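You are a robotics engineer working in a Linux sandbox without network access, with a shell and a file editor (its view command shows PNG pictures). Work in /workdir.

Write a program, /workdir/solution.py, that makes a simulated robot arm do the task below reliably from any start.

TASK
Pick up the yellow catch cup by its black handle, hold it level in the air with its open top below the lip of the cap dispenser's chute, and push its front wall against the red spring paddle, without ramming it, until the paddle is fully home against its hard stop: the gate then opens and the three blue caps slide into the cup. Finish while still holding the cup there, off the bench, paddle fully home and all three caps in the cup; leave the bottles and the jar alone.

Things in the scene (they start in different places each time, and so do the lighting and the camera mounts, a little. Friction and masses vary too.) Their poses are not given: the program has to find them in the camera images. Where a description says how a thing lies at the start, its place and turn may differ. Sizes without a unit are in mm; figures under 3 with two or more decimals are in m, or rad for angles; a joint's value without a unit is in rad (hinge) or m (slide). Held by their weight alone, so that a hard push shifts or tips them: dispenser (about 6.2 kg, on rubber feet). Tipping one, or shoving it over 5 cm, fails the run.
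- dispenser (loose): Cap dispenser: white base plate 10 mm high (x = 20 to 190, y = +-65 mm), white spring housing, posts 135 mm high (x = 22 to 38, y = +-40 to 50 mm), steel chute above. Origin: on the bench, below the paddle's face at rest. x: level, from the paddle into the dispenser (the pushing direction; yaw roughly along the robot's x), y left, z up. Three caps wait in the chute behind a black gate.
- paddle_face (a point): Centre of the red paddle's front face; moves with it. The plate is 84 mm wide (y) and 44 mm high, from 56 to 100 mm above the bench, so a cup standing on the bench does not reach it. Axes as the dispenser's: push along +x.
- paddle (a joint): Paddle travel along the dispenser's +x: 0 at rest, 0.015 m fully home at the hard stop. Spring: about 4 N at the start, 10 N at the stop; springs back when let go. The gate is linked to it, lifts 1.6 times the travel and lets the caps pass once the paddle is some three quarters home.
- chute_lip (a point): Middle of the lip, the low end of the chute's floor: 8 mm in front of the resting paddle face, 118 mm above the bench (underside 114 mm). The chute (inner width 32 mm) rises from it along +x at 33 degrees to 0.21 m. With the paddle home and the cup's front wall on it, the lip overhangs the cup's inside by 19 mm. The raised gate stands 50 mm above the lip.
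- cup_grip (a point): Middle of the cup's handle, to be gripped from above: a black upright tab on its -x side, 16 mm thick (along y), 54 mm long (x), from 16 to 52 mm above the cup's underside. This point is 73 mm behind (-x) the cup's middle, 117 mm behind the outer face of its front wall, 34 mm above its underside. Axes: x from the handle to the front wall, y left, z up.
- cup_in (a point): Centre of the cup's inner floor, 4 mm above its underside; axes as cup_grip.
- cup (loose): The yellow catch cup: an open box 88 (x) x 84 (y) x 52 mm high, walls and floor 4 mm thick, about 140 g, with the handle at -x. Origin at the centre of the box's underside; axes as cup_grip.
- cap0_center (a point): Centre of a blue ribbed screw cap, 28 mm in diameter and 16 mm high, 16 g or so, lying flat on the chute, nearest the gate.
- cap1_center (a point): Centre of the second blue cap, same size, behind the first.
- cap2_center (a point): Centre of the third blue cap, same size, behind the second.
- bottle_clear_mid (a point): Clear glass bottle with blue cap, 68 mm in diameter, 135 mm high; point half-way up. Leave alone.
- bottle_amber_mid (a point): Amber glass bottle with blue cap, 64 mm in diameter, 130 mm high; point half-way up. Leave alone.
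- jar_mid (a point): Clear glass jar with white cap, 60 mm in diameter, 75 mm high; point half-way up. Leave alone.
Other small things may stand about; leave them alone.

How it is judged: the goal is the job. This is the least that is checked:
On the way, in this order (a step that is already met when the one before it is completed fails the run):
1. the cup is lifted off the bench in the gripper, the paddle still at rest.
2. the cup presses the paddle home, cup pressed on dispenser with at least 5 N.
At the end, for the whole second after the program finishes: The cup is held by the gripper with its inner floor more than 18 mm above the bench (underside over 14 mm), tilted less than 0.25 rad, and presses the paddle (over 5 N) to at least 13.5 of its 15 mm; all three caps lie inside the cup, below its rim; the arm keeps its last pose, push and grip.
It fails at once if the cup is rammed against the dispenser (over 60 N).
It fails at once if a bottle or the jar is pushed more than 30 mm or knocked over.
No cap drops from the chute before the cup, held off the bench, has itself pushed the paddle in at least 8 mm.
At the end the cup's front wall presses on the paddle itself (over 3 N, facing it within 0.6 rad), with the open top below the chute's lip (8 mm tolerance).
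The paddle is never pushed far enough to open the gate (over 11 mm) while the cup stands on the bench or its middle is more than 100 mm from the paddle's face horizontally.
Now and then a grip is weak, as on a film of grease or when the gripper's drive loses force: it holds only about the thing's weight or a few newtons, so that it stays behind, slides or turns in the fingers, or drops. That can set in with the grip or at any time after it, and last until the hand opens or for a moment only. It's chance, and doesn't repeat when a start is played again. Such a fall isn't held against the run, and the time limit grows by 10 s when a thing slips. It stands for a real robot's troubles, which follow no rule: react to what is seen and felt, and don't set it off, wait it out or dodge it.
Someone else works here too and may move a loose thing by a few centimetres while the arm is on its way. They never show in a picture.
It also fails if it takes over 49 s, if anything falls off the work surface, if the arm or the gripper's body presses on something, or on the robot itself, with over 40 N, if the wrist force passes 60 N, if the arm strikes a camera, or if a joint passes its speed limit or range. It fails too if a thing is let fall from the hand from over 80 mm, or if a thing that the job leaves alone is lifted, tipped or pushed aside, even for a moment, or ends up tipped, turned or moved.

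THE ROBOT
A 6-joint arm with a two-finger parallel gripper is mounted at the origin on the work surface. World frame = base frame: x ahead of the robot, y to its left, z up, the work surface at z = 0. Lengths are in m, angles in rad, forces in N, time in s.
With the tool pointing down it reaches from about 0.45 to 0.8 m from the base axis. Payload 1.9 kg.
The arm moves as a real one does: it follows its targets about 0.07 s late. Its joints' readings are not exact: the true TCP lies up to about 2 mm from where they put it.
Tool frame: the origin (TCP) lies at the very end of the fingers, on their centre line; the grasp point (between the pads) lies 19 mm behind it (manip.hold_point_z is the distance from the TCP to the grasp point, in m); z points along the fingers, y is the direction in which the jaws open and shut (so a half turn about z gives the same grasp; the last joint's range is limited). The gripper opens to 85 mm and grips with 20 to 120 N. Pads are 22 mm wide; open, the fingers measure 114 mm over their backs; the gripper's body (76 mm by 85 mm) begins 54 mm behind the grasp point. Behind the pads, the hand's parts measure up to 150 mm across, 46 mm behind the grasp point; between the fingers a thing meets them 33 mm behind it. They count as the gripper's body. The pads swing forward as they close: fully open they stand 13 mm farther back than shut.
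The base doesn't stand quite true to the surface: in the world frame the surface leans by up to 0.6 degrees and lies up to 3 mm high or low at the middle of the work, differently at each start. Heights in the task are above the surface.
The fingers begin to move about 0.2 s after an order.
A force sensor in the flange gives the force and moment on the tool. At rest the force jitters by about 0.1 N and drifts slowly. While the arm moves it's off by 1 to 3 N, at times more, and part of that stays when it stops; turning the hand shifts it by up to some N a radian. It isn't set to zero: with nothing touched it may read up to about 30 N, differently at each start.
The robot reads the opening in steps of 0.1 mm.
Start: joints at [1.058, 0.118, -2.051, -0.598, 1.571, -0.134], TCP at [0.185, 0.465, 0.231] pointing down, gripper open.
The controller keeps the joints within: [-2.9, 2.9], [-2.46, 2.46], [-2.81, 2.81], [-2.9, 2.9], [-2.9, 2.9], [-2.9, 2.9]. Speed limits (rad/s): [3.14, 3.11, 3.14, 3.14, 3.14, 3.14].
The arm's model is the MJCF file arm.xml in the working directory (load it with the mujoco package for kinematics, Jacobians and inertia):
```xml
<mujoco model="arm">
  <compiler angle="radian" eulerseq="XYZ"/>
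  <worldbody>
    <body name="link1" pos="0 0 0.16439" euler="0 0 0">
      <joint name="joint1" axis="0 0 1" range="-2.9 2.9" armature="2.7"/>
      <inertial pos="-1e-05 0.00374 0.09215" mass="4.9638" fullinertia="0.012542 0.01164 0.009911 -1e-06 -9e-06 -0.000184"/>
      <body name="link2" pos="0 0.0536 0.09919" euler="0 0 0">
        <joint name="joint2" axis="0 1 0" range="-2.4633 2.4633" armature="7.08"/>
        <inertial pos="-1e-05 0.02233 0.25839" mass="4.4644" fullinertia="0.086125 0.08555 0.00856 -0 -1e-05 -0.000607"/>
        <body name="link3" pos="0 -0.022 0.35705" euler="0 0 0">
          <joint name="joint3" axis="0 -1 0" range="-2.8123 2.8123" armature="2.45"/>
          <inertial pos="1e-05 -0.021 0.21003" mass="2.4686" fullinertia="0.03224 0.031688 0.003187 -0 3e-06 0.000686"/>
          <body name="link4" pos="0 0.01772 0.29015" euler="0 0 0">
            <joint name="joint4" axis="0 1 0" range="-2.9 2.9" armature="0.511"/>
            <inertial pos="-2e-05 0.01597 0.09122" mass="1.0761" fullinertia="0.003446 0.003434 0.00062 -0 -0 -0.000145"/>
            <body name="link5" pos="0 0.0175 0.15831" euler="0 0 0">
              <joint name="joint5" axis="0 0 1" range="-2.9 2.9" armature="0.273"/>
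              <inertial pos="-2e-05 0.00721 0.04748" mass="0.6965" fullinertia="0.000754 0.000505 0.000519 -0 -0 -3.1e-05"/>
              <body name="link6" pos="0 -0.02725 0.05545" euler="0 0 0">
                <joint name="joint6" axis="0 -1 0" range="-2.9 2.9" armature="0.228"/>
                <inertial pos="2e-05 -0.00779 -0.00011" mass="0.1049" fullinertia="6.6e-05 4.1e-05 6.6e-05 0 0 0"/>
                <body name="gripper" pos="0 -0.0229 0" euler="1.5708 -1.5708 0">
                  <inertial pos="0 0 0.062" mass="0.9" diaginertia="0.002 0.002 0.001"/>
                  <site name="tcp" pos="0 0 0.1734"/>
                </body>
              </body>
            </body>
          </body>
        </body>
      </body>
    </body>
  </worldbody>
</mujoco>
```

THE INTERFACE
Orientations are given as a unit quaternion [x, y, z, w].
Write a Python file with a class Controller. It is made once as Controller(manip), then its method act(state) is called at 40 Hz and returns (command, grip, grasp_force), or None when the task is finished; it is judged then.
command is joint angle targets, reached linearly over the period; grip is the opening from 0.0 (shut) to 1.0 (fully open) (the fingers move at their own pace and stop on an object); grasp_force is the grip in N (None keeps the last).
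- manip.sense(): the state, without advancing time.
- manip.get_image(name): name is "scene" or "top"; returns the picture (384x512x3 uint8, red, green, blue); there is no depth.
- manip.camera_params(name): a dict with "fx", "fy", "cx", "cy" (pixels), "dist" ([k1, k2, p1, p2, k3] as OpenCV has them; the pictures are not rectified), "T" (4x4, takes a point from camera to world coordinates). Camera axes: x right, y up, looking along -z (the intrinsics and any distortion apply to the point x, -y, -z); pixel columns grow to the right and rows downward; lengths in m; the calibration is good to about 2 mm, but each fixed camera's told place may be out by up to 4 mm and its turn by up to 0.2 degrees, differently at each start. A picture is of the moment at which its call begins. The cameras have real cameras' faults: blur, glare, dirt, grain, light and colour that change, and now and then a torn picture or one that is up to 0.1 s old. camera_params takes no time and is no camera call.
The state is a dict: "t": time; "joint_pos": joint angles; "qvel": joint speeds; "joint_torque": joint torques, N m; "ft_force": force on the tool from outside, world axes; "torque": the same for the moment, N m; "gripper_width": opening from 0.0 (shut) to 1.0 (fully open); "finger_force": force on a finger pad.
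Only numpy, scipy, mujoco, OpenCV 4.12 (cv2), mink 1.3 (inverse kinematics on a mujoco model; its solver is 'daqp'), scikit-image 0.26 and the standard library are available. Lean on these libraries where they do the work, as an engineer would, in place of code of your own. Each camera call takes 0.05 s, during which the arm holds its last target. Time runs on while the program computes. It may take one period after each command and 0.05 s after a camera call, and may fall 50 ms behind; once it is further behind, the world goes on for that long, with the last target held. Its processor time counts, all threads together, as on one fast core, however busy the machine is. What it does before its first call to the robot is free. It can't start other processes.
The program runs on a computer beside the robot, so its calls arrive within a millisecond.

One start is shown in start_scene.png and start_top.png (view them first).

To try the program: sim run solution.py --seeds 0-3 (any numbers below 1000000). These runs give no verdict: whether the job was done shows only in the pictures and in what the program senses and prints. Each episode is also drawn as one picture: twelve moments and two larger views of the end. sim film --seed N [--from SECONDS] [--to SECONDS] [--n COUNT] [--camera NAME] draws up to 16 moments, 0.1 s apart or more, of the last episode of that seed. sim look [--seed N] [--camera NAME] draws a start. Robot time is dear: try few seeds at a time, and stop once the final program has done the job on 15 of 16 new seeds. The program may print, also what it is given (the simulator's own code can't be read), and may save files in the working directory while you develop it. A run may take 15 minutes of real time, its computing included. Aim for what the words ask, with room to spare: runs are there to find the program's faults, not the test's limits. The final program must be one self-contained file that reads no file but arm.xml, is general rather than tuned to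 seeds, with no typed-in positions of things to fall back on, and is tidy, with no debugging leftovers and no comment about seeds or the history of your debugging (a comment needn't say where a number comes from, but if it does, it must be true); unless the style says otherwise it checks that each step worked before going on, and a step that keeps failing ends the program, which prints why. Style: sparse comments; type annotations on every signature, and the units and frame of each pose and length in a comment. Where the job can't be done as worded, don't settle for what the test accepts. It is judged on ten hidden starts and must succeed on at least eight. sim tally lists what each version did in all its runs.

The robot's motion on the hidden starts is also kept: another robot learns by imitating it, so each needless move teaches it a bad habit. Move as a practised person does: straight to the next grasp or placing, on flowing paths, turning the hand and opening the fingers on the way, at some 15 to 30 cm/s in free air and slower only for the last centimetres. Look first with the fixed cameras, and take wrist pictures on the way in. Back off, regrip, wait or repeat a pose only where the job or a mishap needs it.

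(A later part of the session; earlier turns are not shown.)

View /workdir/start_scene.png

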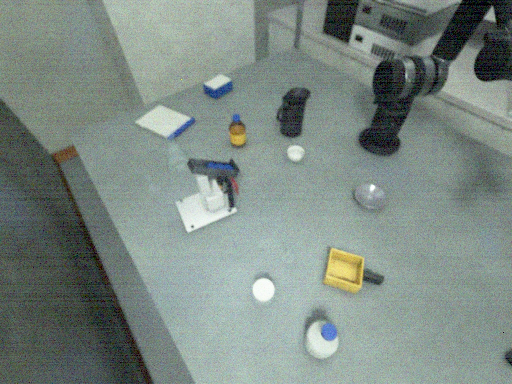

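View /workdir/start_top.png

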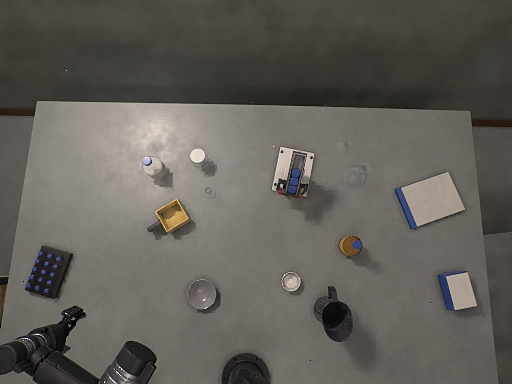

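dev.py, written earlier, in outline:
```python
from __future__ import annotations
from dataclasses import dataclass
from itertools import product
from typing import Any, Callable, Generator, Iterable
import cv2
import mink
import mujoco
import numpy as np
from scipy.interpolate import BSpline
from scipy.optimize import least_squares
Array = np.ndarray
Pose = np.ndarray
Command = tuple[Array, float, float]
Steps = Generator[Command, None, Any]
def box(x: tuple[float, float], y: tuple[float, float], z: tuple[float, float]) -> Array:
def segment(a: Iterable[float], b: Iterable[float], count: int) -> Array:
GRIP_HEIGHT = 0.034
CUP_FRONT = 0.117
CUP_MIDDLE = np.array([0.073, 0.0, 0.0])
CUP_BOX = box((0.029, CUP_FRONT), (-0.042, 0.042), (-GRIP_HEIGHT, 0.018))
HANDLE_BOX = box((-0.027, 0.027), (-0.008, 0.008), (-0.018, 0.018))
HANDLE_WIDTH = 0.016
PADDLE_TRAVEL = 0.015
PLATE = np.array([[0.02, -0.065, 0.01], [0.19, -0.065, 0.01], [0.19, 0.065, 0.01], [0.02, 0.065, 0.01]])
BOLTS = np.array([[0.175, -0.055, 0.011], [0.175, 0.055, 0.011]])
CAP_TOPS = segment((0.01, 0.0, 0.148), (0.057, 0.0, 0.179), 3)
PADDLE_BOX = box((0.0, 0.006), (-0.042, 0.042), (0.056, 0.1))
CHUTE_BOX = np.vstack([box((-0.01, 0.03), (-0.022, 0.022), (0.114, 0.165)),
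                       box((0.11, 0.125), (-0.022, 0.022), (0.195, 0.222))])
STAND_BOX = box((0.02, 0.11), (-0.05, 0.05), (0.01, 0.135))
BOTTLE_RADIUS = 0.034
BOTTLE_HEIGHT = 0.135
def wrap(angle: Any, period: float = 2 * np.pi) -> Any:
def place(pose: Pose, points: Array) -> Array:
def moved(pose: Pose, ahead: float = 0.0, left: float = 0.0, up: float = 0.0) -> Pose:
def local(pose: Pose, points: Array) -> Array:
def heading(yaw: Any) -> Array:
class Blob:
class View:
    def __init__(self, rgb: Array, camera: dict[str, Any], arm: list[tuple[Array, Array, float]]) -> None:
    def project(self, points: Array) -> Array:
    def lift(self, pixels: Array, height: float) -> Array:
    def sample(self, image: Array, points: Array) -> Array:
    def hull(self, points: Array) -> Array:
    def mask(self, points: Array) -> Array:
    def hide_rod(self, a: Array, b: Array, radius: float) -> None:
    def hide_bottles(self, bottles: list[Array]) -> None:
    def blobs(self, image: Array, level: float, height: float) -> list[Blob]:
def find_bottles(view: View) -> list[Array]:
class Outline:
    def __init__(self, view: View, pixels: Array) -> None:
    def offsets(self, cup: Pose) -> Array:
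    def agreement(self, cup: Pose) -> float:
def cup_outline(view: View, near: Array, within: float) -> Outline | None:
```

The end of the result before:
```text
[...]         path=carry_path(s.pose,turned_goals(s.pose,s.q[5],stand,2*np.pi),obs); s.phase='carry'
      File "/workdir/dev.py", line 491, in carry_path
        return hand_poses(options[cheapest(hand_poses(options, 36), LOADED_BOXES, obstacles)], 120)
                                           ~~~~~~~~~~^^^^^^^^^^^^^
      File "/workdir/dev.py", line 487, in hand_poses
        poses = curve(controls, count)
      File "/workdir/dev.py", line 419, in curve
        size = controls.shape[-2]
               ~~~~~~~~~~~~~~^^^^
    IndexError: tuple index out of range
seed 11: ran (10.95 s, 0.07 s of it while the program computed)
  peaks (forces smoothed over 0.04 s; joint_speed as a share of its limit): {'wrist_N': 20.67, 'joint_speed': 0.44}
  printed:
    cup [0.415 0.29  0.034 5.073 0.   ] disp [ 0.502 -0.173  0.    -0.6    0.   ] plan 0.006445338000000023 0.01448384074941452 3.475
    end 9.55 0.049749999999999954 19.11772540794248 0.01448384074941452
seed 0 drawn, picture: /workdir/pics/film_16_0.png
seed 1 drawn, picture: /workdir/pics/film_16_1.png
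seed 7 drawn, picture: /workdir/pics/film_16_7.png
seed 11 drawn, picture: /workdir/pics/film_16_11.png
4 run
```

View /workdir/pics/film_16_0.png

View /workdir/pics/film_16_1.png

```bash
cd /workdir; python -c "import matplotlib" ; ls logs; cat > pl.py <<'E'
import pickle,sys,glob
from dev import *
np.set_printoptions(suppress=True,linewidth=200,precision=2)
L,ims,cams,cup,disp,B=pickle.load(open(sys.argv[1],'rb'))
F0=L[0][1]['ft_force'];M0=L[0][1]['torque']
for i,(ph,st,p,h) in enumerate(L):
    if (ph in('reach','carry') and i%3) or (ph=='hold' and i%3): continue
    v=np.linalg.norm(h[:3]-L[i-1][3][:3])/max(st['t']-L[i-1][1]['t'],1e-3) if i else 0
    R=np.array([[np.cos(p[3]),np.sin(p[3]),0],[-np.sin(p[3]),np.cos(p[3]),0],[0,0,1]])
    print(ph,'%.3f'%st['t'],'v%.3f'%v,local(disp,h[:3])*1e3+(117,0,0),'err',(R@(p-h)[:3])*1e3,'F',R@(st['ft_force']-F0),'M',R@(st['torque']-M0),'w%.1f ff%.0f'%(st['gripper_width']*85,st['finger_force']))
E
python pl.py logs/0.49_0.04.pkl
```

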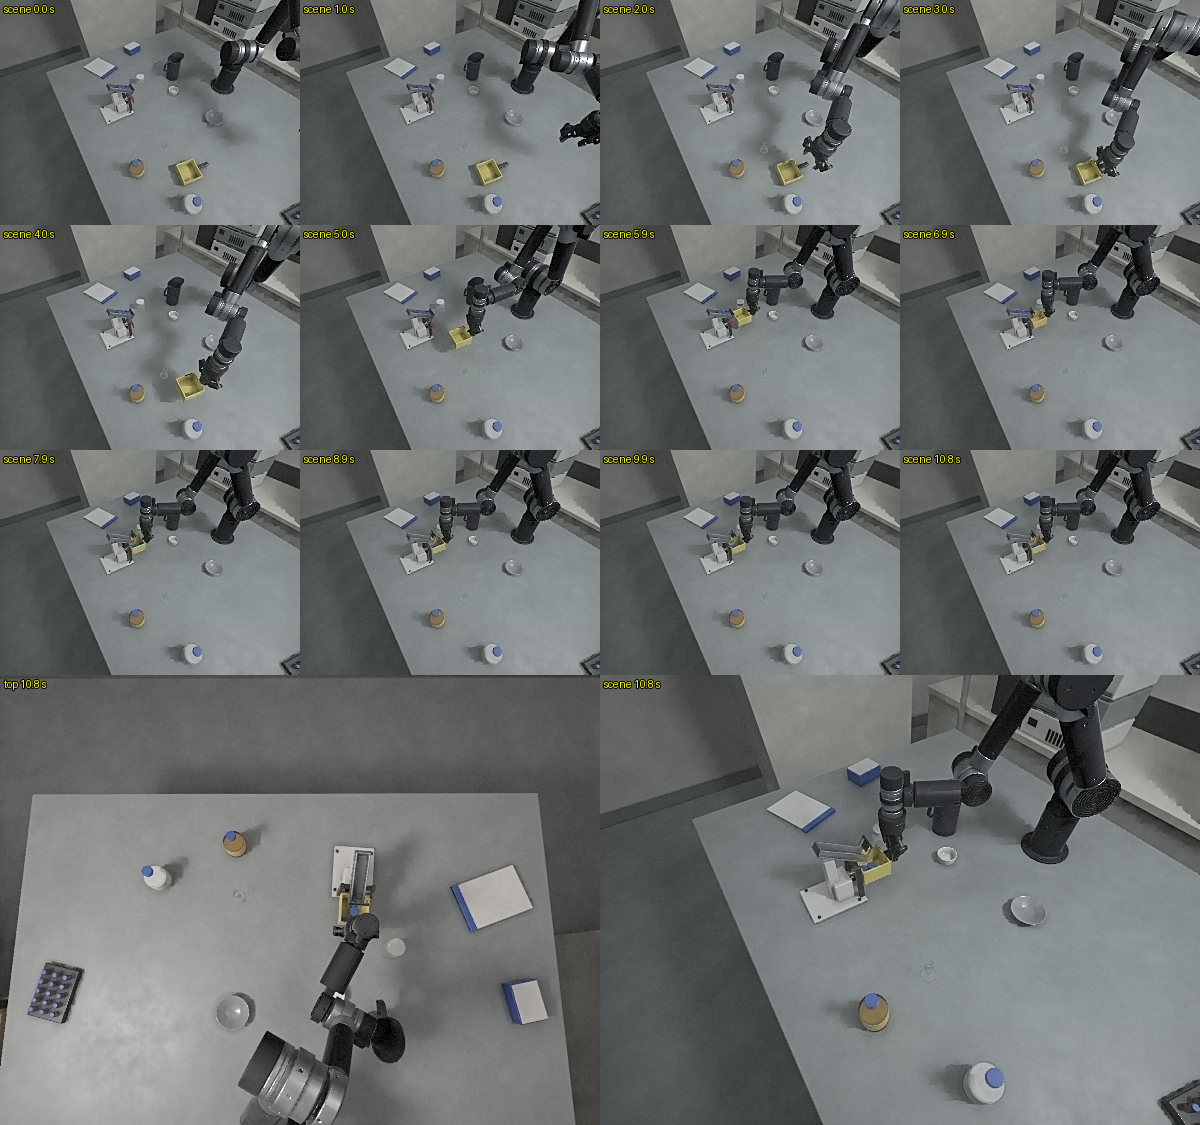

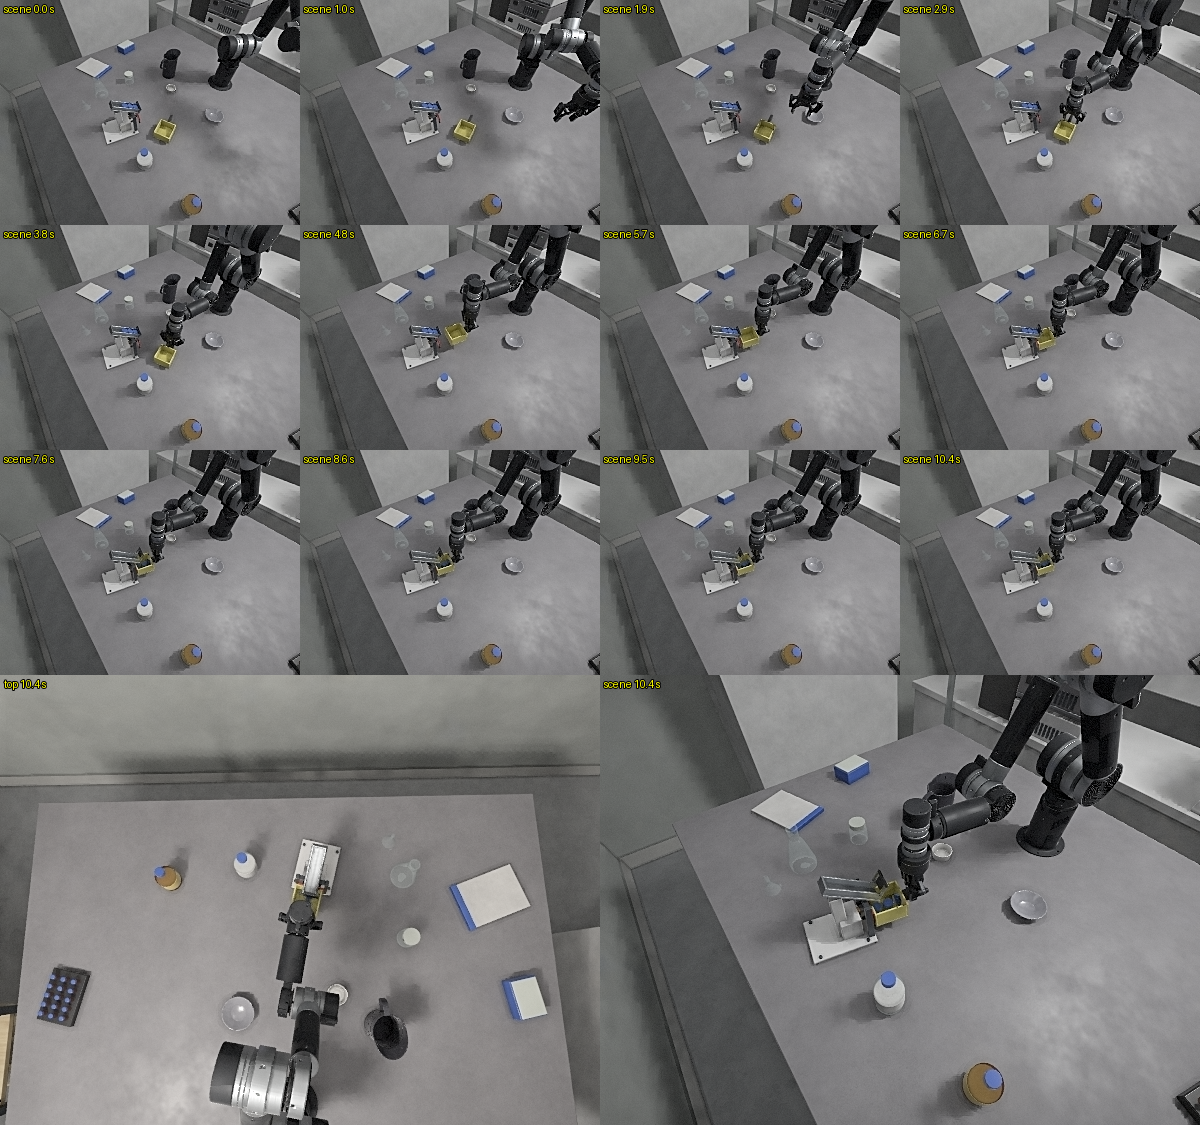

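```text
0.42_0.29.pkl
0.49_0.04.pkl
0.53_0.32.pkl
reach 0.000 v0.000 [-435.11  403.03  249.48] err [-0.76 -1.21 -0.51] F [0. 0. 0.] M [0. 0. 0.] w85.0 ff0
reach 0.250 v0.013 [-434.97  402.78  249.28] err [-2.77 -4.67 -1.86] F [ 0.68  0.53 -0.34] M [ 0.04 -0.01  0.  ] w85.0 ff0
reach 0.325 v0.056 [-432.78  400.75  248.03] err [-4.18 -7.37 -2.69] F [0.82 0.3  0.79] M [ 0.01 -0.02  0.  ] w85.0 ff0
reach 0.400 v0.098 [-428.59  397.06  245.95] err [ -7.08 -12.89  -4.43] F [0.79 0.98 1.23] M [ 0.06 -0.04 -0.  ] w82.6 ff0
reach 0.475 v0.173 [-420.36  390.44  242.64] err [-15.27 -29.13  -9.59] F [2.14 2.01 1.08] M [ 0.1  -0.05  0.  ] w72.8 ff0
reach 0.600 v0.242 [-400.17  373.1   234.35] err [-11.08 -23.57  -6.76] F [1.32 1.93 0.03] M [ 0.1  -0.03 -0.  ] w60.1 ff0
reach 0.675 v0.289 [-384.28  360.24  228.98] err [-10.47 -23.24  -6.66] F [-0.2   1.4  -0.96] M [-0.   -0.01 -0.01] w60.0 ff0
reach 0.750 v0.280 [-368.75  346.83  223.29] err [ -9.27 -23.13  -6.1 ] F [ 0.77  0.52 -2.66] M [ 0.02  0.02 -0.01] w60.0 ff0
reach 0.825 v0.275 [-353.3   334.02  218.19] err [-12.87 -35.86  -9.34] F [-0.33  1.98 -0.44] M [ 0.08 -0.02 -0.01] w60.0 ff0
reach 0.950 v0.255 [-328.65  313.31  209.98] err [ -7.8  -24.68  -6.04] F [0.11 1.76 0.1 ] M [ 0.09 -0.03 -0.01] w60.0 ff0
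reach 1.025 v0.284 [-312.5   300.4   205.33] err [ -7.33 -24.11  -6.23] F [-1.09  1.09  0.15] M [ 0.01 -0.01 -0.03] w60.0 ff0
reach 1.100 v0.273 [-297.04  287.25  200.92] err [ -6.39 -24.07  -6.61] F [-1.64  2.03 -0.56] M [ 0.02  0.01 -0.02] w60.0 ff0
reach 1.175 v0.272 [-281.48  274.62  197.4 ] err [ -8.53 -37.26 -10.98] F [-2.1   3.14 -1.65] M [ 0.11 -0.01 -0.02] w60.0 ff0
reach 1.300 v0.257 [-256.74  253.94  189.96] err [ -5.04 -25.51  -8.24] F [-1.34  2.58  2.18] M [ 0.11 -0.01 -0.03] w60.0 ff0
reach 1.375 v0.285 [-240.52  240.89  185.46] err [ -4.56 -24.81  -8.42] F [0.27 0.78 0.93] M [ 0.02  0.01 -0.03] w60.0 ff0
reach 1.450 v0.277 [-225.02  227.75  180.48] err [ -3.66 -24.66  -8.09] F [ 0.76  0.62 -0.71] M [ 0.04  0.01 -0.03] w60.0 ff0
reach 1.525 v0.275 [-209.59  214.87  175.77] err [ -3.77 -38.04 -11.13] F [-1.17  2.    0.52] M [ 0.1   0.01 -0.03] w60.0 ff0
reach 1.650 v0.256 [-184.94  194.05  167.96] err [ -1.7  -25.95  -8.  ] F [-1.11  4.18 -0.28] M [ 0.12  0.01 -0.05] w60.0 ff0
reach 1.725 v0.282 [-169.93  180.21  162.49] err [  0.05 -25.65  -7.24] F [-3.05  1.58  0.02] M [ 0.03  0.01 -0.04] w60.0 ff0
reach 1.800 v0.273 [-155.55  166.58  156.53] err [  2.01 -25.87  -6.09] F [-2.35  2.8   1.33] M [ 0.06  0.03 -0.05] w60.0 ff0
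reach 1.875 v0.274 [-140.24  153.8   151.71] err [  3.69 -39.03  -9.71] F [-1.44  2.84  2.12] M [ 0.11  0.02 -0.05] w60.0 ff0
reach 2.000 v0.253 [-115.5   133.37  143.67] err [  3.82 -26.68  -7.23] F [-2.26  2.51 -0.45] M [ 0.13  0.03 -0.05] w60.0 ff0
reach 2.075 v0.284 [-99.56 120.38 138.55] err [  4.22 -25.63  -8.39] F [-1.21  0.75  0.17] M [ 0.05  0.01 -0.05] w60.0 ff0
reach 2.150 v0.276 [-84.13 107.67 132.44] err [  4.67 -24.67  -9.94] F [-1.25  2.55 -0.35] M [ 0.06  0.01 -0.05] w60.0 ff0
reach 2.225 v0.274 [-69.17  95.4  125.42] err [  6.5  -31.44 -21.21] F [-0.13  1.61  0.04] M [ 0.1   0.03 -0.04] w60.0 ff0
reach 2.350 v0.222 [-47.99  78.08 109.29] err [  3.43 -12.72 -18.78] F [-2.53  1.4   1.56] M [ 0.07  0.02 -0.06] w60.0 ff0
reach 2.425 v0.224 [-39.27  71.34  96.33] err [  1.82  -5.48 -18.67] F [-3.18 -0.76  0.83] M [-0.02 -0.01 -0.06] w60.0 ff0
reach 2.500 v0.195 [-36.12  67.91  81.69] err [  1.88  -2.21 -14.9 ] F [-1.97  0.63 -0.09] M [ 0.03  0.01 -0.07] w60.0 ff0
reach 2.575 v0.151 [-35.47  66.71  69.34] err [  2.27  -1.54 -16.87] F [-2.51  1.71 -0.55] M [ 0.06  0.03 -0.07] w60.0 ff0
reach 2.700 v0.088 [-35.35  66.41  54.44] err [ 2.39 -1.33 -8.84] F [-3.35  0.36  0.9 ] M [ 0.07  0.03 -0.06] w60.0 ff0
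reach 2.775 v0.088 [-34.6   66.56  48.01] err [ 1.72 -0.97 -8.09] F [-3.39  0.98  1.28] M [ 0.07  0.   -0.06] w60.0 ff0
reach 2.850 v0.076 [-34.61  66.56  41.87] err [ 1.73 -0.98 -4.58] F [-2.75  0.4   0.21] M [ 0.07  0.01 -0.06] w60.0 ff0
reach 2.925 v0.042 [-34.37  66.61  37.86] err [ 1.52 -0.87 -3.86] F [-3.66  0.93  0.05] M [ 0.08  0.03 -0.07] w60.0 ff0
close 3.000 v0.033 [-33.54  66.76  35.55] err [ 0.78 -0.46 -1.55] F [-3.61  0.79  0.1 ] M [ 0.06  0.01 -0.07] w60.0 ff0
close 3.025 v0.022 [-33.43  66.79  35.  ] err [ 0.68 -0.4  -1.  ] F [-2.92  0.34  0.6 ] M [ 0.07 -0.   -0.06] w60.0 ff0
close 3.050 v0.017 [-33.34  66.8   34.59] err [ 0.6  -0.36 -0.59] F [-2.98  0.47  0.1 ] M [ 0.07  0.01 -0.07] w60.0 ff0
close 3.075 v0.011 [-33.26  66.82  34.34] err [ 0.53 -0.32 -0.34] F [-3.09  0.86  0.34] M [ 0.08  0.01 -0.06] w60.0 ff0
close 3.100 v0.005 [-33.18  66.83  34.23] err [ 0.46 -0.28 -0.23] F [-3.2   1.07  0.41] M [ 0.07  0.02 -0.06] w60.0 ff0
close 3.125 v0.004 [-33.09  66.85  34.25] err [ 0.38 -0.23 -0.25] F [-3.08  0.91  0.52] M [ 0.08  0.01 -0.06] w60.0 ff0
close 3.150 v0.005 [-32.98  66.88  34.32] err [ 0.28 -0.18 -0.32] F [-2.72  1.02  0.67] M [ 0.08  0.01 -0.06] w60.0 ff0
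close 3.175 v0.004 [-32.89  66.89  34.37] err [ 0.2  -0.14 -0.37] F [-2.89  0.85  0.41] M [ 0.07  0.01 -0.06] w60.0 ff0
close 3.200 v0.004 [-32.81  66.91  34.42] err [ 0.13 -0.1  -0.42] F [-2.68  0.91  0.32] M [ 0.07  0.02 -0.06] w60.0 ff0
close 3.225 v0.003 [-32.75  66.92  34.46] err [ 0.08 -0.07 -0.46] F [-2.69  0.76  0.18] M [ 0.07  0.01 -0.06] w57.6 ff0
close 3.250 v0.002 [-32.7   66.93  34.49] err [ 0.03 -0.04 -0.49] F [-2.56  0.91  0.04] M [ 0.07  0.01 -0.06] w54.2 ff0
close 3.275 v0.002 [-32.66  66.94  34.51] err [-0.01 -0.02 -0.51] F [-2.8   0.85  0.16] M [ 0.07  0.   -0.06] w50.6 ff0
close 3.300 v0.002 [-32.62  66.94  34.53] err [-0.04 -0.   -0.53] F [-3.27  0.8   0.31] M [ 0.07  0.01 -0.06] w46.9 ff0
close 3.325 v0.002 [-32.59  66.95  34.55] err [-0.07  0.02 -0.55] F [-3.04  1.    0.33] M [ 0.07  0.   -0.06] w43.1 ff0
close 3.350 v0.001 [-32.56  66.96  34.56] err [-0.09  0.03 -0.56] F [-3.33  0.74  0.35] M [ 0.07  0.01 -0.07] w39.4 ff0
close 3.375 v0.001 [-32.54  66.96  34.57] err [-0.11  0.04 -0.57] F [-3.13  1.11  0.25] M [ 0.08  0.02 -0.06] w35.7 ff0
close 3.400 v0.001 [-32.52  66.97  34.57] err [-0.13  0.05 -0.57] F [-3.06  0.96  0.65] M [ 0.07  0.01 -0.05] w31.9 ff0
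close 3.425 v0.002 [-32.52  66.96  34.52] err [-0.13  0.05 -0.52] F [-2.82  1.14  0.39] M [ 0.07  0.01 -0.06] w28.1 ff0
close 3.450 v0.003 [-32.54  66.96  34.45] err [-0.11  0.03 -0.45] F [-3.06  1.26  0.46] M [ 0.07  0.01 -0.05] w24.4 ff0
close 3.475 v0.003 [-32.57  66.96  34.37] err [-0.09  0.02 -0.37] F [-2.81  0.88  0.39] M [ 0.07  0.02 -0.06] w20.7 ff0
close 3.500 v0.003 [-32.58  66.94  34.3 ] err [-0.07  0.02 -0.3 ] F [-3.22  0.48  0.49] M [-0.05  0.05 -0.07] w16.9 ff0
close 3.525 v0.010 [-32.41  67.02  34.47] err [-0.25  0.08 -0.47] F [-4.36  3.2   7.61] M [0.81 0.14 0.09] w14.8 ff99
close 3.550 v0.008 [-32.23  67.01  34.58] err [-0.38  0.2  -0.58] F [-3.1   1.28  2.59] M [ 0.33  0.06 -0.04] w14.8 ff97
close 3.575 v0.001 [-32.2   67.03  34.59] err [-0.41  0.2  -0.59] F [-3.4   0.93  2.83] M [ 0.21  0.17 -0.03] w14.8 ff97
close 3.600 v0.000 [-32.2   67.02  34.59] err [-0.41  0.21 -0.59] F [-3.38  1.14  2.55] M [ 0.26  0.14 -0.03] w14.8 ff97
close 3.625 v0.000 [-32.2   67.02  34.59] err [-0.41  0.21 -0.59] F [-3.34  1.12  2.65] M [ 0.28  0.13 -0.02] w14.8 ff97
close 3.650 v0.000 [-32.2   67.03  34.6 ] err [-0.42  0.21 -0.6 ] F [-3.41  1.21  2.61] M [ 0.27  0.14 -0.03] w14.8 ff97
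close 3.675 v0.000 [-32.2   67.03  34.6 ] err [-0.42  0.21 -0.6 ] F [-3.42  1.06  2.73] M [ 0.27  0.14 -0.02] w14.8 ff97
close 3.700 v0.000 [-32.2   67.02  34.6 ] err [-0.41  0.21 -0.6 ] F [-3.4   1.11  2.67] M [ 0.28  0.14 -0.02] w14.8 ff97
close 3.725 v0.001 [-32.2   67.02  34.57] err [-0.4   0.21 -0.57] F [-3.77  0.93  4.19] M [ 0.28  0.21 -0.01] w14.8 ff97
carry 3.800 v0.000 [-32.21  67.01  34.54] err [-0.39  0.22  3.  ] F [-4.1   0.62  6.07] M [ 0.25  0.21 -0.02] w14.8 ff98
carry 3.875 v0.017 [-32.39  66.99  35.29] err [-0.25  0.12  7.9 ] F [-2.84  1.57 -2.58] M [ 0.1   0.12 -0.05] w14.8 ff97
carry 3.950 v0.073 [-32.82  66.89  38.94] err [ 0.14 -0.1  15.34] F [-4.28  0.96 -4.94] M [ 0.08  0.15 -0.06] w14.8 ff97
carry 4.025 v0.157 [-32.36  66.98  48.67] err [-0.47  0.   27.58] F [-4.23  1.72 -3.79] M [ 0.07  0.14 -0.07] w14.8 ff97
carry 4.150 v0.224 [-32.03  66.88  76.18] err [-2.01 -0.69 26.  ] F [-1.82 -0.21 -1.71] M [ 0.04  0.02 -0.06] w14.8 ff97
carry 4.225 v0.258 [-34.3   65.4   94.09] err [-2.41 -3.35 21.53] F [-3.02  0.2  -3.47] M [ 0.13  0.18 -0.05] w14.8 ff97
carry 4.300 v0.230 [-33.76  62.72 112.67] err [-6.43 -5.54  9.48] F [-1.36  0.58 -0.47] M [ 0.11  0.07 -0.06] w14.8 ff97
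carry 4.375 v0.148 [-32.59  57.37 124.23] err [-13.47 -11.3   -0.23] F [-1.91  0.43  1.42] M [ 0.11  0.06 -0.06] w14.8 ff97
carry 4.500 v0.135 [-37.26  41.45 125.93] err [ -9.84 -11.93  -3.06] F [-3.26  2.53 -0.37] M [ 0.24  0.13 -0.03] w14.8 ff97
carry 4.575 v0.159 [-40.96  30.41 123.39] err [ -6.36 -11.9   -5.5 ] F [-3.21 -0.55  0.19] M [ 0.06  0.18 -0.06] w14.8 ff97
carry 4.650 v0.134 [-42.56  20.13 121.17] err [ -4.28 -10.34 -13.86] F [-3.61 -1.55 -0.15] M [ 0.06  0.21 -0.07] w14.8 ff97
carry 4.725 v0.161 [-42.49  11.61 114.51] err [ -0.97  -8.94 -21.63] F [-4.79 -1.47  0.96] M [ 0.04  0.18 -0.08] w14.8 ff97
carry 4.850 v0.161 [-42.16   2.33  93.38] err [ 8.48 -2.18 -8.31] F [-6.06 -0.76 -1.  ] M [ 0.09  0.28 -0.06] w14.8 ff97
carry 4.925 v0.125 [-38.54   0.11  84.55] err [11.76 -0.11 -0.51] F [-7.4  -1.18 -4.12] M [ 0.06  0.3  -0.06] w14.8 ff97
push 5.000 v0.124 [-29.31  -0.3   83.24] err [5.18 0.3  0.76] F [-5.9  -1.76 -1.28] M [ 0.1   0.11 -0.06] w14.8 ff97
push 5.025 v0.102 [-26.78  -0.25  83.68] err [3.53 0.25 0.32] F [-4.94 -1.2  -1.78] M [ 0.11  0.08 -0.05] w14.8 ff97
push 5.050 v0.078 [-24.92  -0.16  84.22] err [ 2.55  0.16 -0.22] F [-6.14 -1.03 -1.7 ] M [ 0.12  0.11 -0.05] w14.8 ff97
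push 5.075 v0.056 [-23.61  -0.08  84.71] err [ 2.11  0.08 -0.71] F [-6.12 -0.71 -1.69] M [ 0.11  0.13 -0.05] w14.8 ff97
push 5.100 v0.040 [-22.68  -0.03  85.07] err [ 2.05  0.03 -1.07] F [-5.75 -0.16 -1.42] M [ 0.12  0.14 -0.05] w14.8 ff97
push 5.125 v0.030 [-21.96   0.    85.29] err [ 2.21 -0.   -1.29] F [-5.73 -0.75 -1.07] M [ 0.12  0.17 -0.05] w14.8 ff97
push 5.150 v0.026 [-21.32   0.04  85.42] err [ 2.44 -0.04 -1.42] F [-6.08 -0.62 -0.99] M [ 0.12  0.18 -0.05] w14.8 ff97
push 5.175 v0.026 [-20.66   0.07  85.46] err [ 2.66 -0.07 -1.46] F [-6.38 -0.94 -1.24] M [ 0.11  0.19 -0.05] w14.8 ff97
push 5.200 v0.028 [-19.96   0.11  85.44] err [ 2.83 -0.11 -1.44] F [-6.43 -0.51 -1.4 ] M [ 0.11  0.2  -0.05] w14.8 ff97
push 5.225 v0.031 [-19.19   0.15  85.38] err [ 2.94 -0.15 -1.38] F [-6.22  0.01 -1.45] M [ 0.13  0.2  -0.05] w14.8 ff97
push 5.250 v0.033 [-18.37   0.19  85.29] err [ 3.   -0.19 -1.29] F [-6.56 -0.22 -2.38] M [ 0.12  0.2  -0.06] w14.8 ff97
push 5.275 v0.034 [-17.52   0.24  85.19] err [ 3.02 -0.24 -1.19] F [-5.81 -0.78 -1.85] M [ 0.12  0.19 -0.05] w14.8 ff97
push 5.300 v0.035 [-16.65   0.28  85.08] err [ 3.03 -0.28 -1.08] F [-6.4  -1.18 -1.36] M [ 0.12  0.18 -0.05] w14.8 ff97
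push 5.325 v0.035 [-15.79   0.33  84.96] err [ 3.04 -0.33 -0.96] F [-6.74 -0.87 -1.16] M [ 0.11  0.18 -0.04] w14.8 ff97
push 5.350 v0.035 [-14.92   0.35  84.84] err [ 3.04 -0.35 -0.84] F [-6.21 -1.43 -1.48] M [ 0.13  0.19 -0.05] w14.8 ff97
push 5.375 v0.035 [-14.05   0.32  84.72] err [ 3.05 -0.32 -0.72] F [-6.38 -0.99 -2.19] M [ 0.11  0.19 -0.04] w14.8 ff97
push 5.400 v0.035 [-13.17   0.27  84.61] err [ 3.05 -0.27 -0.61] F [-6.18 -1.33 -1.67] M [ 0.11  0.17 -0.05] w14.8 ff97
push 5.425 v0.035 [-12.31   0.22  84.51] err [ 3.06 -0.22 -0.51] F [-6.23 -1.15 -2.08] M [ 0.12  0.19 -0.06] w14.8 ff97
push 5.450 v0.035 [-11.44   0.19  84.43] err [ 3.07 -0.19 -0.43] F [-6.14 -1.1  -1.74] M [ 0.11  0.18 -0.06] w14.8 ff97
push 5.475 v0.035 [-10.58   0.15  84.35] err [ 3.08 -0.15 -0.35] F [-6.3  -0.93 -1.74] M [ 0.12  0.19 -0.06] w14.8 ff97
push 5.500 v0.035 [-9.71  0.12 84.29] err [ 3.08 -0.12 -0.29] F [-6.21 -1.24 -1.64] M [ 0.11  0.19 -0.05] w14.8 ff97
push 5.525 v0.035 [-8.84  0.1  84.25] err [ 3.09 -0.1  -0.25] F [-5.79 -0.66 -1.19] M [ 0.11  0.19 -0.05] w14.8 ff97
push 5.550 v0.035 [-7.97  0.07 84.2 ] err [ 3.09 -0.07 -0.2 ] F [-5.6  -0.69 -1.42] M [ 0.11  0.18 -0.04] w14.8 ff97
push 5.575 v0.035 [-7.09  0.06 84.18] err [ 3.09 -0.06 -0.18] F [-5.72 -0.66 -1.58] M [ 0.11  0.19 -0.06] w14.8 ff97
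push 5.600 v0.035 [-6.21  0.04 84.15] err [ 3.09 -0.04 -0.15] F [-6.89 -0.32 -1.94] M [ 0.12  0.19 -0.05] w14.8 ff97
push 5.625 v0.035 [-5.34  0.03 84.12] err [ 3.09 -0.03 -0.12] F [-6.94 -0.66 -1.6 ] M [ 0.12  0.18 -0.06] w14.8 ff97
push 5.650 v0.035 [-4.46  0.02 84.11] err [ 3.09 -0.02 -0.11] F [-6.11 -0.66 -2.35] M [ 0.12  0.2  -0.05] w14.8 ff97
push 5.675 v0.035 [-3.59  0.02 84.09] err [ 3.09 -0.02 -0.09] F [-6.16 -0.37 -1.72] M [ 0.12  0.19 -0.05] w14.8 ff97
push 5.700 v0.035 [-2.72  0.01 84.08] err [ 3.09 -0.01 -0.08] F [-6.49 -1.08 -1.91] M [ 0.11  0.19 -0.06] w14.8 ff97
push 5.725 v0.035 [-1.84  0.   84.06] err [ 3.09 -0.   -0.06] F [-6.42 -0.66 -1.78] M [ 0.12  0.18 -0.05] w14.8 ff97
push 5.750 v0.035 [-0.96  0.   84.06] err [ 3.09 -0.   -0.06] F [-6.21  0.01 -1.7 ] M [ 0.12  0.18 -0.05] w14.8 ff97
push 5.775 v0.035 [-0.09 -0.   84.05] err [ 3.09  0.   -0.05] F [-6.39 -0.54 -1.68] M [ 0.12  0.19 -0.05] w14.8 ff97
push 5.800 v0.035 [ 0.78  0.   84.04] err [ 3.09 -0.   -0.04] F [-5.97 -0.91 -1.8 ] M [ 0.11  0.19 -0.06] w14.8 ff97
push 5.825 v0.035 [ 1.66 -0.   84.03] err [ 3.09  0.   -0.03] F [-6.36 -0.92 -1.81] M [ 0.11  0.19 -0.06] w14.8 ff97
push 5.850 v0.035 [ 2.53  0.   84.02] err [ 3.09 -0.   -0.02] F [-6.35 -0.92 -1.79] M [ 0.12  0.19 -0.05] w14.8 ff97
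push 5.875 v0.035 [ 3.41 -0.   84.02] err [ 3.09  0.   -0.02] F [-6.47 -0.86 -1.73] M [ 0.11  0.19 -0.05] w14.8 ff97
push 5.900 v0.035 [ 4.28 -0.   84.01] err [ 3.1   0.   -0.01] F [-6.91 -0.4  -1.8 ] M [ 0.11  0.19 -0.05] w14.8 ff97
push 5.925 v0.035 [ 5.15 -0.   84.01] err [ 3.1   0.   -0.01] F [-7.   -0.27 -2.17] M [ 0.11  0.18 -0.05] w14.8 ff97
push 5.950 v0.035 [ 6.03  0.   84.01] err [ 3.1  -0.   -0.01] F [-7.03 -0.65 -2.04] M [ 0.12  0.19 -0.05] w14.8 ff97
push 5.975 v0.035 [ 6.9 -0.  84. ] err [ 3.1  0.  -0. ] F [-7.34 -1.2  -1.8 ] M [ 0.11  0.18 -0.06] w14.8 ff97
push 6.000 v0.035 [ 7.78  0.   84.01] err [ 3.09 -0.   -0.01] F [-7.07 -1.72 -1.31] M [ 0.1   0.19 -0.06] w14.8 ff97
push 6.025 v0.035 [ 8.66  0.   84.  ] err [ 3.09 -0.   -0.  ] F [-6.03 -0.95 -1.78] M [ 0.12  0.19 -0.05] w14.8 ff97
push 6.050 v0.035 [ 9.53 -0.   84.  ] err [3.1 0.  0. ] F [-5.65 -1.07 -1.13] M [ 0.12  0.17 -0.05] w14.8 ff97
push 6.075 v0.033 [10.35 -0.01 83.97] err [2.77 0.01 0.03] F [-10.47  -2.37   0.27] M [-0.07  1.01 -0.01] w14.8 ff97
push 6.100 v0.028 [11.04 -0.01 83.81] err [2.59 0.01 0.19] F [-11.54  -1.19  -0.14] M [0.01 1.04 0.03] w14.8 ff97
push 6.125 v0.025 [11.65 -0.01 83.63] err [2.48 0.01 0.37] F [-11.59  -1.08  -0.58] M [0.03 1.06 0.05] w14.8 ff97
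push 6.150 v0.023 [12.22 -0.   83.51] err [2.4  0.   0.49] F [-11.8   -1.26  -0.46] M [0.01 1.08 0.04] w14.8 ff97
push 6.175 v0.022 [12.76  0.01 83.45] err [ 2.37 -0.01  0.55] F [-12.32  -1.73  -0.21] M [0.01 1.11 0.03] w14.8 ff97
push 6.200 v0.020 [13.26  0.01 83.42] err [ 2.36 -0.01  0.58] F [-12.8   -1.23   0.02] M [-0.    1.14  0.04] w14.8 ff97
push 6.225 v0.018 [13.72  0.01 83.39] err [ 2.4  -0.01  0.61] F [-12.73  -1.09   0.1 ] M [0.   1.17 0.05] w14.8 ff97
push 6.250 v0.018 [14.17  0.02 83.37] err [ 2.46 -0.02  0.63] F [-12.88  -1.12   0.37] M [0.01 1.2  0.06] w14.8 ff97
push 6.275 v0.018 [14.61  0.02 83.34] err [ 2.51 -0.02  0.66] F [-13.07  -1.56   0.14] M [0.01 1.23 0.05] w14.8 ff97
push 6.300 v0.018 [15.05  0.03 83.32] err [ 2.27 -0.03  0.68] F [-13.11  -1.49  -0.38] M [0.   1.25 0.06] w14.8 ff97
push 6.325 v0.018 [15.51  0.04 83.3 ] err [ 2.02 -0.04  0.7 ] F [-13.53  -1.56  -0.36] M [-0.    1.28  0.06] w14.8 ff97
push 6.350 v0.018 [15.95  0.04 83.29] err [ 1.77 -0.04  0.71] F [-13.59  -1.91  -0.4 ] M [-0.    1.3   0.07] w14.8 ff97
push 6.375 v0.015 [16.33  0.04 83.29] err [ 1.59 -0.04  0.71] F [-13.81  -1.62  -0.14] M [-0.02  1.3   0.06] w14.8 ff97
push 6.400 v0.012 [16.63  0.04 83.29] err [ 1.49 -0.04  0.71] F [-13.68  -1.52   0.37] M [-0.02  1.32  0.06] w14.8 ff97
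push 6.425 v0.009 [16.86  0.04 83.28] err [ 1.46 -0.04  0.72] F [-13.37  -1.28   0.38] M [-0.01  1.34  0.07] w14.8 ff97
push 6.450 v0.007 [17.04  0.04 83.26] err [ 1.48 -0.04  0.74] F [-13.54  -1.7    0.21] M [-0.03  1.34  0.06] w14.8 ff97
push 6.475 v0.007 [17.21  0.04 83.25] err [ 1.52 -0.04  0.75] F [-13.26  -1.7   -0.09] M [-0.04  1.36  0.06] w14.8 ff97
push 6.500 v0.006 [17.36  0.03 83.23] err [ 1.56 -0.03  0.77] F [-13.37  -2.11   0.25] M [-0.06  1.36  0.05] w14.8 ff97
push 6.525 v0.006 [17.52  0.03 83.21] err [ 1.6  -0.03  0.79] F [-13.34  -1.94   0.11] M [-0.02  1.38  0.06] w14.8 ff97
push 6.550 v0.007 [17.7   0.03 83.2 ] err [ 1.63 -0.03  0.8 ] F [-13.6   -1.33   0.46] M [-0.02  1.38  0.07] w14.8 ff97
push 6.575 v0.007 [17.88  0.03 83.2 ] err [ 1.65 -0.03  0.8 ] F [-13.98  -1.45   0.53] M [-0.03  1.39  0.08] w14.8 ff98
push 6.600 v0.008 [18.07  0.03 83.2 ] err [ 1.65 -0.03  0.8 ] F [-13.64  -1.52   0.14] M [-0.04  1.41  0.06] w14.8 ff98
push 6.625 v0.008 [18.27  0.03 83.2 ] err [ 1.66 -0.03  0.8 ] F [-13.62  -1.49   0.47] M [-0.04  1.42  0.06] w14.8 ff98
push 6.650 v0.008 [18.46  0.03 83.2 ] err [ 1.67 -0.03  0.8 ] F [-13.79  -1.68   0.53] M [-0.04  1.43  0.08] w14.8 ff98
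push 6.675 v0.008 [18.65  0.03 83.19] err [ 1.68 -0.03  0.81] F [-14.04  -1.87   0.6 ] M [-0.04  1.44  0.07] w14.8 ff98
push 6.700 v0.008 [18.84  0.04 83.18] err [ 1.68 -0.04  0.82] F [-14.4   -2.27   0.85] M [-0.04  1.44  0.07] w14.8 ff98
push 6.725 v0.008 [19.04  0.04 83.18] err [ 1.69 -0.04  0.82] F [-14.07  -2.07   0.72] M [-0.04  1.48  0.07] w14.8 ff97
push 6.750 v0.007 [19.22  0.04 83.16] err [ 1.71 -0.04  0.84] F [-14.13  -1.7    0.62] M [-0.03  1.47  0.08] w14.8 ff98
push 6.775 v0.007 [19.4   0.04 83.15] err [ 1.73 -0.04  0.85] F [-14.36  -1.75   0.48] M [-0.04  1.47  0.08] w14.8 ff98
push 6.800 v0.007 [19.58  0.04 83.13] err [ 1.75 -0.04  0.87] F [-14.48  -1.57   0.05] M [-0.03  1.49  0.08] w14.8 ff98
push 6.825 v0.008 [19.77  0.05 83.12] err [ 1.76 -0.05  0.88] F [-14.55  -1.54   0.57] M [-0.04  1.49  0.09] w14.8 ff98
push 6.850 v0.008 [19.96  0.05 83.12] err [ 1.76 -0.05  0.88] F [-14.58  -1.39   0.45] M [-0.04  1.5   0.09] w14.8 ff98
push 6.875 v0.008 [20.17  0.05 83.12] err [ 1.76 -0.05  0.88] F [-14.41  -1.48   0.66] M [-0.04  1.52  0.09] w14.8 ff98
push 6.900 v0.008 [20.36  0.05 83.12] err [ 1.77 -0.05  0.88] F [-14.62  -1.69   0.42] M [-0.04  1.55  0.08] w14.8 ff98
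push 6.925 v0.008 [20.55  0.05 83.11] err [ 1.78 -0.05  0.89] F [-14.83  -1.52   0.62] M [-0.05  1.55  0.08] w14.8 ff98
push 6.950 v0.007 [20.73  0.05 83.1 ] err [ 1.79 -0.05  0.9 ] F [-14.97  -1.49   0.56] M [-0.05  1.57  0.09] w14.8 ff98
push 6.975 v0.007 [20.92  0.04 83.08] err [ 1.81 -0.04  0.92] F [-14.78  -1.73   0.79] M [-0.09  1.56  0.08] w14.8 ff98
push 7.000 v0.007 [21.09  0.04 83.06] err [ 1.83 -0.04  0.94] F [-14.58  -1.76   0.71] M [-0.07  1.57  0.08] w14.8 ff98
push 7.025 v0.007 [21.28  0.04 83.04] err [ 1.85 -0.04  0.96] F [-14.72  -1.83   0.72] M [-0.06  1.58  0.1 ] w14.8 ff98
push 7.050 v0.006 [21.39  0.05 82.94] err [ 1.94 -0.05  1.06] F [-14.53  -1.59  -1.77] M [-0.03  1.67  0.09] w14.7 ff98
push 7.075 v0.006 [21.43  0.06 82.8 ] err [ 2.09 -0.06  1.2 ] F [-15.8   -1.43  -1.23] M [0.04 1.73 0.11] w14.7 ff98
push 7.100 v0.006 [21.56  0.06 82.73] err [ 2.16 -0.06  1.27] F [-15.51  -1.62  -0.03] M [0.03 1.63 0.13] w14.7 ff98
push 7.125 v0.008 [21.77  0.07 82.73] err [ 2.16 -0.07  1.27] F [-15.61  -1.54   0.34] M [-0.01  1.63  0.09] w14.7 ff98
push 7.150 v0.009 [21.99  0.08 82.75] err [ 2.13 -0.08  1.25] F [-15.49  -1.53  -0.17] M [-0.04  1.65  0.09] w14.7 ff98
push 7.175 v0.009 [22.2   0.08 82.76] err [ 2.12 -0.08  1.24] F [-15.65  -1.85  -0.54] M [-0.05  1.66  0.07] w14.7 ff98
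push 7.200 v0.008 [22.41  0.09 82.76] err [ 2.12 -0.09  1.24] F [-15.05  -2.24  -0.7 ] M [-0.07  1.58  0.08] w14.7 ff98
push 7.225 v0.006 [22.53  0.12 82.68] err [ 2.19 -0.12  1.32] F [-15.37  -1.14  -2.51] M [0.08 1.75 0.1 ] w14.7 ff98
push 7.250 v0.006 [22.65  0.11 82.6 ] err [ 2.27 -0.11  1.4 ] F [-15.81  -1.81  -1.09] M [0.01 1.69 0.1 ] w14.7 ff98
push 7.275 v0.007 [22.81  0.12 82.57] err [ 2.31 -0.12  1.43] F [-15.6   -2.11  -0.82] M [-0.02  1.69  0.1 ] w14.7 ff98
push 7.300 v0.008 [23.02  0.13 82.57] err [ 2.3  -0.13  1.43] F [-15.94  -2.25  -1.01] M [-0.04  1.71  0.08] w14.7 ff98
push 7.325 v0.008 [23.23  0.13 82.59] err [ 2.3  -0.13  1.41] F [-16.03  -2.27  -0.58] M [-0.06  1.72  0.07] w14.7 ff98
push 7.350 v0.008 [23.42  0.14 82.58] err [ 2.3  -0.14  1.42] F [-16.32  -2.59  -0.61] M [-0.09  1.73  0.05] w14.7 ff98
push 7.375 v0.007 [23.61  0.15 82.57] err [ 2.32 -0.15  1.43] F [-16.22  -2.48  -0.44] M [-0.11  1.73  0.04] w14.7 ff98
push 7.400 v0.008 [23.8   0.15 82.57] err [ 2.32 -0.15  1.43] F [-16.01  -2.64  -0.5 ] M [-0.13  1.75  0.04] w14.7 ff98
push 7.425 v0.008 [24.    0.16 82.56] err [ 2.33 -0.16  1.44] F [-16.49  -2.64  -0.55] M [-0.12  1.78  0.03] w14.7 ff98
push 7.450 v0.007 [24.18  0.17 82.55] err [ 2.35 -0.17  1.45] F [-16.42  -2.48  -0.35] M [-0.14  1.79  0.03] w14.7 ff98
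push 7.475 v0.008 [24.37  0.18 82.55] err [ 2.35 -0.18  1.45] F [-16.63  -2.58  -0.18] M [-0.15  1.78  0.03] w14.7 ff98
push 7.500 v0.008 [24.56  0.18 82.54] err [ 2.36 -0.18  1.46] F [-16.74  -2.61  -0.1 ] M [-0.17  1.8   0.04] w14.7 ff98
push 7.525 v0.008 [24.75  0.2  82.54] err [ 2.37 -0.2   1.46] F [-17.06  -2.68  -0.54] M [-0.16  1.81  0.03] w14.7 ff98
push 7.550 v0.007 [24.94  0.21 82.53] err [ 2.39 -0.21  1.47] F [-16.96  -2.88  -0.38] M [-0.17  1.82  0.02] w14.7 ff98
push 7.575 v0.008 [25.13  0.22 82.53] err [ 2.39 -0.22  1.47] F [-16.91  -2.56  -0.32] M [-0.14  1.83  0.04] w14.7 ff98
push 7.600 v0.008 [25.32  0.22 82.52] err [ 2.41 -0.22  1.48] F [-16.85  -2.44  -0.4 ] M [-0.16  1.85  0.04] w14.7 ff98
push 7.625 v0.007 [25.48  0.19 82.48] err [ 2.44 -0.19  1.52] F [-20.36  -2.65   0.64] M [-0.21  2.42  0.09] w14.7 ff98
push 7.650 v0.006 [25.51  0.18 82.35] err [ 2.61 -0.18  1.65] F [-21.66  -2.19   1.3 ] M [-0.07  2.66  0.12] w14.7 ff98
push 7.675 v0.006 [25.52  0.18 82.2 ] err [ 2.81 -0.18  1.8 ] F [-21.66  -1.89   1.58] M [-0.04  2.63  0.08] w14.7 ff98
push 7.700 v0.005 [25.54  0.19 82.08] err [ 2.99 -0.19  1.92] F [-23.46  -1.53   2.48] M [0.   2.91 0.08] w14.7 ff98
hold 7.775 v0.005 [25.6   0.21 81.72] err [ 2.93 -0.21  2.28] F [-26.86  -1.01   4.1 ] M [0.05 3.43 0.09] w14.7 ff99
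hold 7.850 v0.001 [25.6   0.21 81.57] err [ 2.93 -0.21  2.43] F [-27.06  -0.82   4.  ] M [0.06 3.4  0.09] w14.7 ff99
hold 7.925 v0.000 [25.6   0.2  81.58] err [ 2.92 -0.2   2.42] F [-27.    -0.94   3.94] M [0.07 3.4  0.1 ] w14.7 ff99
hold 8.100 v0.000 [25.6   0.21 81.57] err [ 2.93 -0.21  2.43] F [-26.91  -0.97   4.05] M [0.05 3.4  0.09] w14.7 ff99
hold 8.175 v0.000 [25.6   0.21 81.57] err [ 2.93 -0.21  2.43] F [-27.    -0.78   4.07] M [0.06 3.4  0.08] w14.7 ff99
hold 8.250 v0.000 [25.6   0.21 81.57] err [ 2.93 -0.21  2.43] F [-26.87  -1.03   3.89] M [0.06 3.4  0.1 ] w14.7 ff99
hold 8.325 v0.000 [25.6   0.21 81.58] err [ 2.92 -0.21  2.42] F [-26.89  -0.83   4.05] M [0.06 3.39 0.1 ] w14.7 ff99
hold 8.500 v0.000 [25.6   0.21 81.57] err [ 2.92 -0.21  2.43] F [-26.68  -0.81   4.06] M [0.06 3.4  0.1 ] w14.7 ff99
hold 8.575 v0.000 [25.6   0.2  81.58] err [ 2.92 -0.2   2.42] F [-26.97  -1.08   3.97] M [0.06 3.4  0.09] w14.7 ff99
hold 8.650 v0.000 [25.6   0.21 81.57] err [ 2.93 -0.21  2.43] F [-26.92  -0.89   3.9 ] M [0.07 3.39 0.09] w14.7 ff99
hold 8.825 v0.000 [25.6   0.21 81.57] err [ 2.93 -0.21  2.43] F [-26.98  -0.97   4.07] M [0.07 3.39 0.1 ] w14.7 ff99
hold 8.900 v0.000 [25.6   0.2  81.57] err [ 2.92 -0.2   2.43] F [-26.88  -0.83   4.2 ] M [0.06 3.4  0.09] w14.7 ff99
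hold 8.975 v0.000 [25.6   0.21 81.58] err [ 2.92 -0.21  2.42] F [-27.08  -0.9    3.91] M [0.06 3.39 0.09] w14.7 ff99
Traceback (most recent call last):
  File "<string>", line 1, in <module>
    import matplotlib
ModuleNotFoundError: No module named 'matplotlib'
```

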